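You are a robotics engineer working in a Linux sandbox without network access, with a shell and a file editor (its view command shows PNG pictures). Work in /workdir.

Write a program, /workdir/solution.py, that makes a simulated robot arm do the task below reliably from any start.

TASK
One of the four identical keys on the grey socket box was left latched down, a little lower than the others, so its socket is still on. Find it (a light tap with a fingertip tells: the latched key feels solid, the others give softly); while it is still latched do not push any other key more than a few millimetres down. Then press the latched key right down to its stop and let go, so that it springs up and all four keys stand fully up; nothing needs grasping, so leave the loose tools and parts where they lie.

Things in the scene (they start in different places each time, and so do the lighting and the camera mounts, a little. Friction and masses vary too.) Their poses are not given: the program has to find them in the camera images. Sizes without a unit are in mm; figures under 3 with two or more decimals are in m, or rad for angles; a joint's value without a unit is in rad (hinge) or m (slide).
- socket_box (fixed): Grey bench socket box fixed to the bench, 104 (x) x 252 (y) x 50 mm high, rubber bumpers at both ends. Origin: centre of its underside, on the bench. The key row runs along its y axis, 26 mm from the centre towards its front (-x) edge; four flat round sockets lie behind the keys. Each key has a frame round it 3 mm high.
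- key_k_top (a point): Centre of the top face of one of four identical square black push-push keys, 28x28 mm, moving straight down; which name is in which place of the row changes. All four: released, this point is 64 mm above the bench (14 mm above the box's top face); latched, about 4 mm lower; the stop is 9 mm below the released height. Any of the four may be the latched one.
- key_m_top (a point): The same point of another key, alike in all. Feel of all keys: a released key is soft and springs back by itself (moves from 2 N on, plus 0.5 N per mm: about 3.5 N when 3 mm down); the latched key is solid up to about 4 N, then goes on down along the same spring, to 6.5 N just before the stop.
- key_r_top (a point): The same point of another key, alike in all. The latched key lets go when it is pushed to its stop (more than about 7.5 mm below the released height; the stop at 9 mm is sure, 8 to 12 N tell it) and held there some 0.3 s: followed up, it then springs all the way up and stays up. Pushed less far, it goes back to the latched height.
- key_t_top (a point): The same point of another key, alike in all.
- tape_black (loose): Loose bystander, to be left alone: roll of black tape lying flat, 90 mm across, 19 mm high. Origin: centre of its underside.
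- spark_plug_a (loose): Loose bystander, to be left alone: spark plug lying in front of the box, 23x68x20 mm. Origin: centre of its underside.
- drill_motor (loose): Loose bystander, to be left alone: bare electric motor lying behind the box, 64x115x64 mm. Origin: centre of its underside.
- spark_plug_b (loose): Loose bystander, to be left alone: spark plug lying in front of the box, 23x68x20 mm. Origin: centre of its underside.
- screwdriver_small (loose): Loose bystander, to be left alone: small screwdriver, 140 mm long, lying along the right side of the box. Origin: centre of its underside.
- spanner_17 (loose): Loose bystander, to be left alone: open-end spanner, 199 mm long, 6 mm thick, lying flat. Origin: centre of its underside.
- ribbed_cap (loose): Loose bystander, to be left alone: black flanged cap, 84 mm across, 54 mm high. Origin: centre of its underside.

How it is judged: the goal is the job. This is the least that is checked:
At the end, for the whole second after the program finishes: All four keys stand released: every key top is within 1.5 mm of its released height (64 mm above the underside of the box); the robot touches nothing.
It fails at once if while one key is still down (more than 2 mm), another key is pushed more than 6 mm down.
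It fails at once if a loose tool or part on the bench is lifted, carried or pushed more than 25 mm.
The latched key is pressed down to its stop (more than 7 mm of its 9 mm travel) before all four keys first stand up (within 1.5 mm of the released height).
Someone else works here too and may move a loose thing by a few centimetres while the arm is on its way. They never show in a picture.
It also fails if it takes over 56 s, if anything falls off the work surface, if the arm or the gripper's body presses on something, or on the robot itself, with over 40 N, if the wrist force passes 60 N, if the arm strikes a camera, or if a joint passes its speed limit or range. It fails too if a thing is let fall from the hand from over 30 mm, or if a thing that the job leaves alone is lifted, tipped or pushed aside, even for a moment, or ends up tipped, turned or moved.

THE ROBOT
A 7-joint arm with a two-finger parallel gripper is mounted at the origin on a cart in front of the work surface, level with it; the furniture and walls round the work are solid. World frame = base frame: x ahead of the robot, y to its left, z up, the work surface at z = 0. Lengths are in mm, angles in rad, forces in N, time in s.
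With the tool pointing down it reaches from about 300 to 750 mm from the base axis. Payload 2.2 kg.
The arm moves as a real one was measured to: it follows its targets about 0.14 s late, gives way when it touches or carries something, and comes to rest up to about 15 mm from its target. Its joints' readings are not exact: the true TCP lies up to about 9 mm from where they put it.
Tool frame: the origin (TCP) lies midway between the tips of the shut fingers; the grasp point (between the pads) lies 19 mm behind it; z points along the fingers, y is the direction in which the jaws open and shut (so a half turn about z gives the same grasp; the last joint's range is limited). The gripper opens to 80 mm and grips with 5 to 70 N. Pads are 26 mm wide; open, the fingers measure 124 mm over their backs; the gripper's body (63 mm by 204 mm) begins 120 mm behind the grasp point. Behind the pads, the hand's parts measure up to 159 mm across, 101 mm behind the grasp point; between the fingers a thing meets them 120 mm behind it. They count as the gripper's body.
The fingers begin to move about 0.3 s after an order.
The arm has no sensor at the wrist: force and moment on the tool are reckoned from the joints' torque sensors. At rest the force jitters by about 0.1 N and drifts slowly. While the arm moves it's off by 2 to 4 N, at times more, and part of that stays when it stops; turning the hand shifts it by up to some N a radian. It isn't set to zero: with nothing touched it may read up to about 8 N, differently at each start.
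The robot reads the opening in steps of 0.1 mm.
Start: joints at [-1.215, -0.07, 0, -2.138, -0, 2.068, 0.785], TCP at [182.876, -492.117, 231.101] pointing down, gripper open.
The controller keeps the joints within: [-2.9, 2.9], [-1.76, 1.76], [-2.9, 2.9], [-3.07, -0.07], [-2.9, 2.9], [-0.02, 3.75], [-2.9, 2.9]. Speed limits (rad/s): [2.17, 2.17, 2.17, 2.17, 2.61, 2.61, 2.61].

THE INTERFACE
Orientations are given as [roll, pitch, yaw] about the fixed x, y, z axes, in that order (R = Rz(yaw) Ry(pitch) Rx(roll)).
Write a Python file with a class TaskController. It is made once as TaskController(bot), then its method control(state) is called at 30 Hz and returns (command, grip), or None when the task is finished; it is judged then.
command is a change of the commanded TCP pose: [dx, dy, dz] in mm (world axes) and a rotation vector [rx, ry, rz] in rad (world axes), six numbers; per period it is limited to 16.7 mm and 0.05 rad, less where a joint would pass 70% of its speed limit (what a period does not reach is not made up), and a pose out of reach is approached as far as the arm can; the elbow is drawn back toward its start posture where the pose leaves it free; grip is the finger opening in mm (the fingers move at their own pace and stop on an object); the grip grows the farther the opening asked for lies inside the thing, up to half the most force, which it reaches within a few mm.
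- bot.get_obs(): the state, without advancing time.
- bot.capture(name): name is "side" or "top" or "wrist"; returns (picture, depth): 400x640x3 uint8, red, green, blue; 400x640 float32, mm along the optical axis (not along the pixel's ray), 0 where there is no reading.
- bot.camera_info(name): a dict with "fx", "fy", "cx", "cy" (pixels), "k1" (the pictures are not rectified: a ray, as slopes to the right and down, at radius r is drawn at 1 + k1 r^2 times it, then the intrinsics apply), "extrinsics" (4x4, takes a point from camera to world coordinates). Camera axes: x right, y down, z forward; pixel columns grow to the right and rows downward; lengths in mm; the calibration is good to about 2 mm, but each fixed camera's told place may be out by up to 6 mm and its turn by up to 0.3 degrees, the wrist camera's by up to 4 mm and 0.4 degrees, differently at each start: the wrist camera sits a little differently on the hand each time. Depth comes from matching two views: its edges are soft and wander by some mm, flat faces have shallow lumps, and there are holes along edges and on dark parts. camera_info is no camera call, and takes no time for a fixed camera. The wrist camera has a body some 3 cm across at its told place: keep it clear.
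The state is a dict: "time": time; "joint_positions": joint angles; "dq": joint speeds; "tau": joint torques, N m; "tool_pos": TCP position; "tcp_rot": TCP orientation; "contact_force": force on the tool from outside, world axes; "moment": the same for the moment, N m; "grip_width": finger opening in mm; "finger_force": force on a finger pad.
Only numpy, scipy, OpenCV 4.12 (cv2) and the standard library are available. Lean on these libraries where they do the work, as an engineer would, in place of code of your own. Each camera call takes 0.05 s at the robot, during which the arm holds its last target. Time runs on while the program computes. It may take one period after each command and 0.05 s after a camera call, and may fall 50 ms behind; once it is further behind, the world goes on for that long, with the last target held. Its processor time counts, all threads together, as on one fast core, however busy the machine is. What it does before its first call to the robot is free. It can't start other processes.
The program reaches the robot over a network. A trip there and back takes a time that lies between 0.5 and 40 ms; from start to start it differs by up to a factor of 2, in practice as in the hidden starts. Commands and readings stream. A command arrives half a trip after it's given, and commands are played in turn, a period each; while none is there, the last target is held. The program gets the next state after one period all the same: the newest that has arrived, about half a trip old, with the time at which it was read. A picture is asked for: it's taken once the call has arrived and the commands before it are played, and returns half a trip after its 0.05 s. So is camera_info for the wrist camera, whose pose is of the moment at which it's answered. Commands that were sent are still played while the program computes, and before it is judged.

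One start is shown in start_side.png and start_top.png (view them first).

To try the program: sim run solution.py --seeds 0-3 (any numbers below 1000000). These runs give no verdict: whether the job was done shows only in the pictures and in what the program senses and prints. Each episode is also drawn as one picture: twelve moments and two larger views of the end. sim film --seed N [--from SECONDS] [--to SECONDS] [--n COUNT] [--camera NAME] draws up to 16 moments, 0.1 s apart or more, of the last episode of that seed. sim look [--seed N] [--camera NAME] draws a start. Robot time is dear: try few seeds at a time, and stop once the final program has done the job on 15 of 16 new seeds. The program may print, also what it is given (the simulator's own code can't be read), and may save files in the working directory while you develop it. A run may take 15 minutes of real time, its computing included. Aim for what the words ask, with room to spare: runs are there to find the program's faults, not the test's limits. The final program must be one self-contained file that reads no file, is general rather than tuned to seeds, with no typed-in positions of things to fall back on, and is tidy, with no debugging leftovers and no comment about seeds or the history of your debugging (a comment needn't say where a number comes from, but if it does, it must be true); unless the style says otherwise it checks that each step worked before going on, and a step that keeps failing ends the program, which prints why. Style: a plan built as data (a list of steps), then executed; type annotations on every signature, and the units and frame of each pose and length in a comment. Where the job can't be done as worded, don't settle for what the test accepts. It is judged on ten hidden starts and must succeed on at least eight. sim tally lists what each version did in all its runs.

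View /workdir/start_side.png

View /workdir/start_top.png

```bash
cd /workdir; ls -la; sim --help; sim run --help; sim look --help; sim film --help; python3 -V; nproc
```

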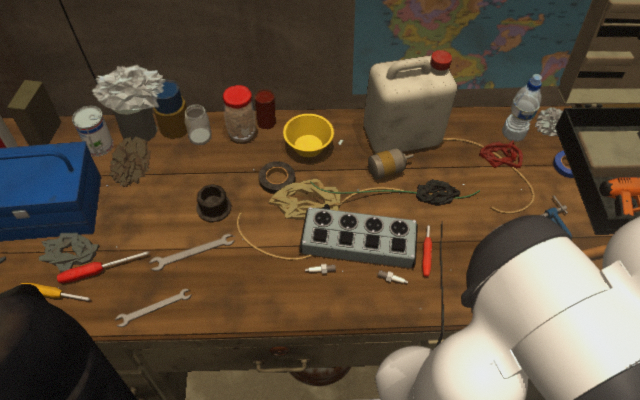

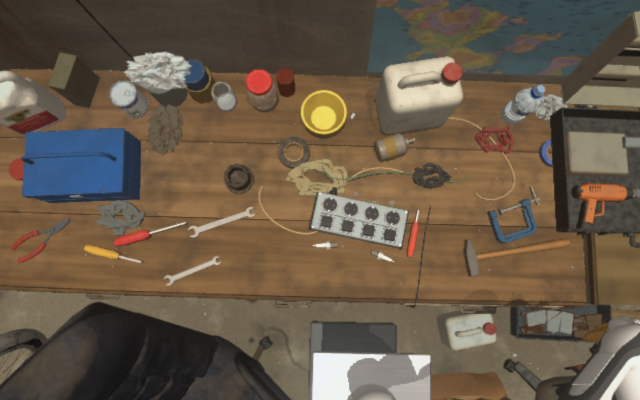

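```text
total 760
drwxr-xr-x  3 agent agent   4096 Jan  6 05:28 .
drwxr-xr-x 23 root  root    4096 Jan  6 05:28 ..
drwxr-xr-x  2 agent agent   4096 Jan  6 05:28 pics
-rw-r--r--  1 agent agent 409700 Jan  1  1970 start_side.png
-rw-r--r--  1 agent agent 348717 Jan  1  1970 start_top.png
usage: sim [-h] {run,look,film,tally} ...

positional arguments:
  {run,look,film,tally}

options:
  -h, --help            show this help message and exit
usage: sim run [-h] [--seeds SEEDS] [--film] program

positional arguments:
  program

options:
  -h, --help     show this help message and exit
  --seeds SEEDS
  --film
usage: sim look [-h] [--seed SEED] [--camera CAMERA]

options:
  -h, --help       show this help message and exit
  --seed SEED
  --camera CAMERA
usage: sim film [-h] [--seed SEED] [--from START] [--to STOP] [--n N]
                [--camera CAMERA]

options:
  -h, --help       show this help message and exit
  --seed SEED
  --from START
  --to STOP
  --n N
  --camera CAMERA
Python 3.13.15
4
```

```bash
cd /workdir; mkdir -p d; cat > cap.py <<'E'
import numpy as np, pickle, time
class TaskController:
    def __init__(s,bot):
        s.bot=bot
    def control(s,st):
        d={n:(s.bot.capture(n),s.bot.camera_info(n)) for n in ('side','top','wrist')}
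        print(st)
        for n in d: print(n,d[n][1])
        pickle.dump((st,d),open('d/c%d.pkl'%(np.random.default_rng().integers(1e9)),'wb'))
        return None
E
sim run cap.py --seeds 0-5; ls -ltr d pics
```

```text
seed 0: ran (1.52 s)
  peaks (forces smoothed over 0.04 s; joint_speed as a share of its limit): {'wrist_N': 0.05, 'joint_speed': 0.0}
  printed:
    {'time': 0.0, 'joint_positions': array([-1.21500491e+00, -7.07350441e-02,  1.73672841e-05, -2.13831104e+00,
           -1.28256959e-07,  2.06784888e+00,  7.85009254e-01]), 'dq': array([-2.65978150e-03, -1.29977821e-03, -2.18627608e-03, -3.96130783e-05,
            1.00562849e-03,  4.00354649e-03,  3.69389635e-04]), 'tau': array([ -1.03663255, -28.55799691,  -1.05120726,  23.52084104,
             0.26974449,   2.65330944,   0.04279219]), 'tool_pos': array([ 182.86450586, -492.06735345,  231.27891474]), 'tcp_rot': array([ 3.14159132e+00, -2.72884296e-04, -1.21499678e+00]), 'contact_force': array([ 1.58864783,  0.99788654, -1.54033831]), 'moment': array([ 0.15929169, -0.19711634,  0.03646651]), 'finger_force': 0.0, 'grip_width': 80.497}
    side {'fx': 575.8451931105998, 'fy': 575.8451931105998, 'cx': 312.6887401479378, 'cy': 204.36940446100436, 'k1': -0.08237684047576413, 'extrinsics': array([[-1.08301634e-01, -8.10717343e-01,  5.75333074e-01,
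            -1.97973093e+02],
           [-9.94036127e-01,  9.57452807e-02, -5.22017218e-02,
             2.07674317e+02],
           [-1.27645855e-02, -5.77555392e-01, -8.16251698e-01,
             1.14415297e+03],
           [ 0.00000000e+00,  0.00000000e+00,  0.00000000e+00,
             1.00000000e+00]])}
    top {'fx': 489.01435840259825, 'fy': 489.01435840259825, 'cx': 324.7423979339767, 'cy': 195.63825571964065, 'k1': -0.060946955041773034, 'extrinsics': array([[ 2.59807058e-03, -9.84648119e-01,  1.74531748e-01,
             3.52724851e+02],
           [-9.99994028e-01, -2.95596894e-03, -1.79070110e-03,
             1.69794525e+02],
           [ 2.27912090e-03, -1.74526054e-01, -9.84649919e-01,
             1.36296796e+03],
           [ 0.00000000e+00,  0.00000000e+00,  0.00000000e+00,
             1.00000000e+00]])}
    wrist {'fx': 405.75759016026205, 'fy': 405.75759016026205, 'cx': 318.1340083554035, 'cy': 202.5670423573403, 'k1': -0.017534729852364397, 'extrinsics': array([[-9.37200212e-01, -3.38567178e-01, -8.38333376e-02,
             2.27330830e+02],
           [-3.48791454e-01,  9.09358011e-01,  2.26743312e-01,
            -5.51570430e+02],
           [-5.33326287e-04,  2.41744232e-01, -9.70339859e-01,
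             4.16400228e+02],
           [ 0.00000000e+00,  0.00000000e+00,  0.00000000e+00,
             1.00000000e+00]])}
seed 1: ran (1.52 s)
  peaks (forces smoothed over 0.04 s; joint_speed as a share of its limit): {'wrist_N': 0.05, 'joint_speed': 0.0}
  printed:
    {'time': 0.0, 'joint_positions': array([-1.21499899e+00, -7.07296178e-02,  9.10985793e-06, -2.13831694e+00,
            1.54436605e-06,  2.06786454e+00,  7.84997550e-01]), 'dq': array([-0.00227949, -0.00033397,  0.0027754 ,  0.00221019,  0.00133208,
            0.00202952,  0.00111446]), 'tau': array([  0.66890781, -28.10031614,   0.66552609,  22.39888012,
             0.64730632,   2.19695013,  -0.04644357]), 'tool_pos': array([ 182.86443003, -492.0693521 ,  231.27470523]), 'tcp_rot': array([-3.14159194e+00, -2.77225675e-04, -1.21498819e+00]), 'contact_force': array([-0.41927989, -2.4168539 , -0.43673879]), 'moment': array([-0.02416165,  0.00590734, -0.04662834]), 'finger_force': 0.0, 'grip_width': 80.497}
    side {'fx': 575.8451931105998, 'fy': 575.8451931105998, 'cx': 312.6887401479378, 'cy': 204.36940446100436, 'k1': -0.08237684047576413, 'extrinsics': array([[-1.19208981e-01, -8.24121055e-01,  5.53727104e-01,
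            -1.80390788e+02],
           [-9.92860659e-01,  1.01258661e-01, -6.30428118e-02,
             2.12665920e+02],
           [-4.11475629e-03, -5.57289126e-01, -8.30308315e-01,
             1.16735553e+03],
           [ 0.00000000e+00,  0.00000000e+00,  0.00000000e+00,
             1.00000000e+00]])}
    top {'fx': 489.01435840259825, 'fy': 489.01435840259825, 'cx': 324.7423979339767, 'cy': 195.63825571964065, 'k1': -0.060946955041773034, 'extrinsics': array([[-1.91053901e-02, -9.88455623e-01,  1.50301250e-01,
             3.52501081e+02],
           [-9.99810249e-01,  1.83165738e-02, -6.63097908e-03,
             1.59103931e+02],
           [ 3.80142463e-03, -1.50399417e-01, -9.88618007e-01,
             1.35848421e+03],
           [ 0.00000000e+00,  0.00000000e+00,  0.00000000e+00,
             1.00000000e+00]])}
    wrist {'fx': 405.75759016026205, 'fy': 405.75759016026205, 'cx': 318.1340083554035, 'cy': 202.5670423573403, 'k1': -0.017534729852364397, 'extrinsics': array([[-9.37200299e-01, -3.38566995e-01, -8.38331081e-02,
             2.27331520e+02],
           [-3.48791221e-01,  9.09358069e-01,  2.26743436e-01,
            -5.51570261e+02],
           [-5.33530668e-04,  2.41744268e-01, -9.70339850e-01,
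             4.16402340e+02],
           [ 0.00000000e+00,  0.00000000e+00,  0.00000000e+00,
             1.00000000e+00]])}
seed 2: ran (1.52 s)
  peaks (forces smoothed over 0.04 s; joint_speed as a share of its limit): {'wrist_N': 0.05, 'joint_speed': 0.0}
  printed:
    {'time': 0.0, 'joint_positions': array([-1.21499102e+00, -7.07294151e-02,  1.29180358e-05, -2.13831159e+00,
           -4.89759099e-06,  2.06786929e+00,  7.85001496e-01]), 'dq': array([ 0.00156201,  0.00070365,  0.00152603, -0.00193555,  0.00101104,
            0.00070256,  0.00031056]), 'tau': array([ 6.12217548e-03, -2.85445121e+01, -3.80011597e-02,  2.34775876e+01,
            4.40189343e-01,  2.55552181e+00, -5.67266079e-02]), 'tool_pos': array([ 182.87008726, -492.07121937,  231.27750107]), 'tcp_rot': array([ 3.14158744e+00, -2.87114877e-04, -1.21497730e+00]), 'contact_force': array([-0.13715595,  0.28396227, -1.71189609]), 'moment': array([ 0.02385686, -0.1280358 , -0.02622599]), 'finger_force': 0.0, 'grip_width': 80.497}
    side {'fx': 575.8451931105998, 'fy': 575.8451931105998, 'cx': 312.6887401479378, 'cy': 204.36940446100436, 'k1': -0.08237684047576413, 'extrinsics': array([[-7.48816696e-02, -8.14172129e-01,  5.75774679e-01,
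            -1.75311717e+02],
           [-9.97059514e-01,  7.05569329e-02, -2.99005731e-02,
             2.07613268e+02],
           [-1.62806821e-02, -5.76320626e-01, -8.17061488e-01,
             1.16244261e+03],
           [ 0.00000000e+00,  0.00000000e+00,  0.00000000e+00,
             1.00000000e+00]])}
    top {'fx': 489.01435840259825, 'fy': 489.01435840259825, 'cx': 324.7423979339767, 'cy': 195.63825571964065, 'k1': -0.060946955041773034, 'extrinsics': array([[-2.90562129e-02, -9.85002216e-01,  1.70077543e-01,
             3.38773004e+02],
           [-9.99547347e-01,  2.99593581e-02,  2.74565082e-03,
             1.51579365e+02],
           [-7.79988614e-03, -1.69920778e-01, -9.85426857e-01,
             1.38735318e+03],
           [ 0.00000000e+00,  0.00000000e+00,  0.00000000e+00,
             1.00000000e+00]])}
    wrist {'fx': 405.75759016026205, 'fy': 405.75759016026205, 'cx': 318.1340083554035, 'cy': 202.5670423573403, 'k1': -0.017534729852364397, 'extrinsics': array([[-9.37200212e-01, -3.38567178e-01, -8.38333376e-02,
             2.27332143e+02],
           [-3.48791454e-01,  9.09358011e-01,  2.26743312e-01,
            -5.51566935e+02],
           [-5.33326287e-04,  2.41744232e-01, -9.70339859e-01,
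             4.16404402e+02],
           [ 0.00000000e+00,  0.00000000e+00,  0.00000000e+00,
             1.00000000e+00]])}
seed 3: ran (1.49 s)
  peaks (forces smoothed over 0.04 s; joint_speed as a share of its limit): {'wrist_N': 0.05, 'joint_speed': 0.0}
  printed:
    {'time': 0.0, 'joint_positions': array([-1.21499676e+00, -7.07304805e-02,  7.00412931e-06, -2.13831227e+00,
            9.51346705e-06,  2.06786142e+00,  7.85003363e-01]), 'dq': array([ 2.04514682e-04,  1.21691908e-03, -5.45697011e-04, -1.33004571e-03,
           -2.48917578e-04, -1.52686831e-03, -2.85821853e-05]), 'tau': array([ -0.67034894, -26.54680476,  -0.74305267,  21.77286503,
             0.47003067,   2.26208169,   0.05235543]), 'tool_pos': array([ 182.86662234, -492.06969732,  231.2770542 ]), 'tcp_rot': array([-3.14158478e+00, -2.79637201e-04, -1.21499768e+00]), 'contact_force': array([0.91657483, 0.9668243 , 1.98121716]), 'moment': array([-0.01981007, -0.07456908,  0.03823052]), 'finger_force': 0.0, 'grip_width': 80.497}
    side {'fx': 575.8451931105998, 'fy': 575.8451931105998, 'cx': 312.6887401479378, 'cy': 204.36940446100436, 'k1': -0.08237684047576413, 'extrinsics': array([[-3.04810322e-02, -8.17153698e-01,  5.75613361e-01,
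            -1.98359105e+02],
           [-9.99316329e-01,  1.28589308e-02, -3.46629729e-02,
             2.05156539e+02],
           [ 2.09232041e-02, -5.76276394e-01, -8.16986987e-01,
             1.15913911e+03],
           [ 0.00000000e+00,  0.00000000e+00,  0.00000000e+00,
             1.00000000e+00]])}
    top {'fx': 489.01435840259825, 'fy': 489.01435840259825, 'cx': 324.7423979339767, 'cy': 195.63825571964065, 'k1': -0.060946955041773034, 'extrinsics': array([[-1.23595024e-02, -9.87455408e-01,  1.57413656e-01,
             3.54023314e+02],
           [-9.99912487e-01,  1.29480763e-02,  2.71404159e-03,
             1.51153244e+02],
           [-4.71819907e-03, -1.57366336e-01, -9.87529025e-01,
             1.38227009e+03],
           [ 0.00000000e+00,  0.00000000e+00,  0.00000000e+00,
             1.00000000e+00]])}
    wrist {'fx': 405.75759016026205, 'fy': 405.75759016026205, 'cx': 318.1340083554035, 'cy': 202.5670423573403, 'k1': -0.017534729852364397, 'extrinsics': array([[-9.37200196e-01, -3.38567216e-01, -8.38333566e-02,
             2.27331230e+02],
           [-3.48791495e-01,  9.09358010e-01,  2.26743253e-01,
            -5.51569441e+02],
           [-5.33297901e-04,  2.41744183e-01, -9.70339871e-01,
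             4.16401563e+02],
           [ 0.00000000e+00,  0.00000000e+00,  0.00000000e+00,
             1.00000000e+00]])}
seed 4: ran (1.49 s)
  peaks (forces smoothed over 0.04 s; joint_speed as a share of its limit): {'wrist_N': 0.05, 'joint_speed': 0.0}
  printed:
    {'time': 0.0, 'joint_positions': array([-1.21499760e+00, -7.07293685e-02,  1.12460331e-05, -2.13830752e+00,
            2.77949384e-06,  2.06786102e+00,  7.84990514e-01]), 'dq': array([-8.11065755e-04, -1.37758840e-03, -1.22640369e-03,  5.73727388e-04,
            7.48503422e-04, -4.65454136e-04, -3.53250618e-05]), 'tau': array([  1.68714314, -27.97986369,   1.61154584,  22.89054865,
             1.27982769,   2.48222962,   0.12778272]), 'tool_pos': array([ 182.86741465, -492.071289  ,  231.27864253]), 'tcp_rot': array([-3.14159101e+00, -2.82869354e-04, -1.21497822e+00]), 'contact_force': array([-3.38178026, -1.16570211, -0.51546531]), 'moment': array([-0.1855897 ,  0.48320479,  0.17804164]), 'finger_force': 0.0, 'grip_width': 80.497}
    side {'fx': 575.8451931105998, 'fy': 575.8451931105998, 'cx': 312.6887401479378, 'cy': 204.36940446100436, 'k1': -0.08237684047576413, 'extrinsics': array([[-8.38120667e-02, -8.12655423e-01,  5.76685964e-01,
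            -1.91373661e+02],
           [-9.96406915e-01,  6.12613594e-02, -5.84833844e-02,
             2.13936318e+02],
           [ 1.21982733e-02, -5.79515496e-01, -8.14869924e-01,
             1.16791762e+03],
           [ 0.00000000e+00,  0.00000000e+00,  0.00000000e+00,
             1.00000000e+00]])}
    top {'fx': 489.01435840259825, 'fy': 489.01435840259825, 'cx': 324.7423979339767, 'cy': 195.63825571964065, 'k1': -0.060946955041773034, 'extrinsics': array([[-3.25491729e-02, -9.83804409e-01,  1.76265242e-01,
             3.54691155e+02],
           [-9.99464353e-01,  3.14389214e-02, -9.08851084e-03,
             1.57310656e+02],
           [ 3.39972797e-03, -1.76466649e-01, -9.84300749e-01,
             1.35508195e+03],
           [ 0.00000000e+00,  0.00000000e+00,  0.00000000e+00,
             1.00000000e+00]])}
    wrist {'fx': 405.75759016026205, 'fy': 405.75759016026205, 'cx': 318.1340083554035, 'cy': 202.5670423573403, 'k1': -0.017534729852364397, 'extrinsics': array([[-9.37200239e-01, -3.38567136e-01, -8.38332112e-02,
             2.27331692e+02],
           [-3.48791382e-01,  9.09358012e-01,  2.26743420e-01,
            -5.51571213e+02],
           [-5.33467894e-04,  2.41744289e-01, -9.70339845e-01,
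             4.16402516e+02],
           [ 0.00000000e+00,  0.00000000e+00,  0.00000000e+00,
             1.00000000e+00]])}
seed 5: ran (1.5 s)
  peaks (forces smoothed over 0.04 s; joint_speed as a share of its limit): {'wrist_N': 0.05, 'joint_speed': 0.0}
  printed:
    {'time': 0.0, 'joint_positions': array([-1.21499632e+00, -7.07356468e-02,  9.70643296e-06, -2.13832130e+00,
            3.90429095e-06,  2.06785358e+00,  7.84988721e-01]), 'dq': array([-1.33472317e-03, -2.52800205e-03,  7.58351351e-04, -8.01538216e-05,
            8.97407321e-04, -3.22450354e-03, -1.54313635e-03]), 'tau': array([ 4.51473884e-01, -2.78126329e+01,  3.88275924e-01,  2.24490241e+01,
            9.02604515e-01,  2.12927350e+00,  2.36636914e-02]), 'tool_pos': array([ 182.86492741, -492.06420241,  231.27487675]), 'tcp_rot': array([-3.14158991e+00, -2.67930602e-04, -1.21497722e+00]), 'contact_force': array([-0.6267166 , -0.86259868, -0.47783984]), 'moment': array([-0.34544235,  0.24852409,  0.0102756 ]), 'finger_force': 0.0, 'grip_width': 80.497}
    side {'fx': 575.8451931105998, 'fy': 575.8451931105998, 'cx': 312.6887401479378, 'cy': 204.36940446100436, 'k1': -0.08237684047576413, 'extrinsics': array([[-6.59030313e-02, -8.26466710e-01,  5.59114987e-01,
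            -1.69434959e+02],
           [-9.97726557e-01,  6.24917975e-02, -2.52288251e-02,
             2.02471925e+02],
           [-1.40893164e-02, -5.59506526e-01, -8.28706183e-01,
             1.15323576e+03],
           [ 0.00000000e+00,  0.00000000e+00,  0.00000000e+00,
             1.00000000e+00]])}
    top {'fx': 489.01435840259825, 'fy': 489.01435840259825, 'cx': 324.7423979339767, 'cy': 195.63825571964065, 'k1': -0.060946955041773034, 'extrinsics': array([[-1.96391908e-02, -9.83154450e-01,  1.81718543e-01,
             3.29110278e+02],
           [-9.99806896e-01,  1.91871964e-02, -4.24514136e-03,
             1.57495185e+02],
           [ 6.86960238e-04, -1.81766824e-01, -9.83341421e-01,
             1.38509015e+03],
           [ 0.00000000e+00,  0.00000000e+00,  0.00000000e+00,
             1.00000000e+00]])}
    wrist {'fx': 405.75759016026205, 'fy': 405.75759016026205, 'cx': 318.1340083554035, 'cy': 202.5670423573403, 'k1': -0.017534729852364397, 'extrinsics': array([[-9.37200266e-01, -3.38567075e-01, -8.38331518e-02,
             2.27331670e+02],
           [-3.48791309e-01,  9.09358129e-01,  2.26743063e-01,
            -5.51567025e+02],
           [-5.33377522e-04,  2.41743934e-01, -9.70339933e-01,
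             4.16403168e+02],
           [ 0.00000000e+00,  0.00000000e+00,  0.00000000e+00,
             1.00000000e+00]])}
6 run
pics:
total 0

d:
total 31512
-rw-r--r-- 1 agent agent 5377813 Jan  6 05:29 c284150370.pkl
-rw-r--r-- 1 agent agent 5377813 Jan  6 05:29 c184611861.pkl
-rw-r--r-- 1 agent agent 5377813 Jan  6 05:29 c322039774.pkl
-rw-r--r-- 1 agent agent 5377813 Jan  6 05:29 c951645844.pkl
-rw-r--r-- 1 agent agent 5377813 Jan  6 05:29 c840242696.pkl
-rw-r--r-- 1 agent agent 5377813 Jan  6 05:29 c663220586.pkl
```

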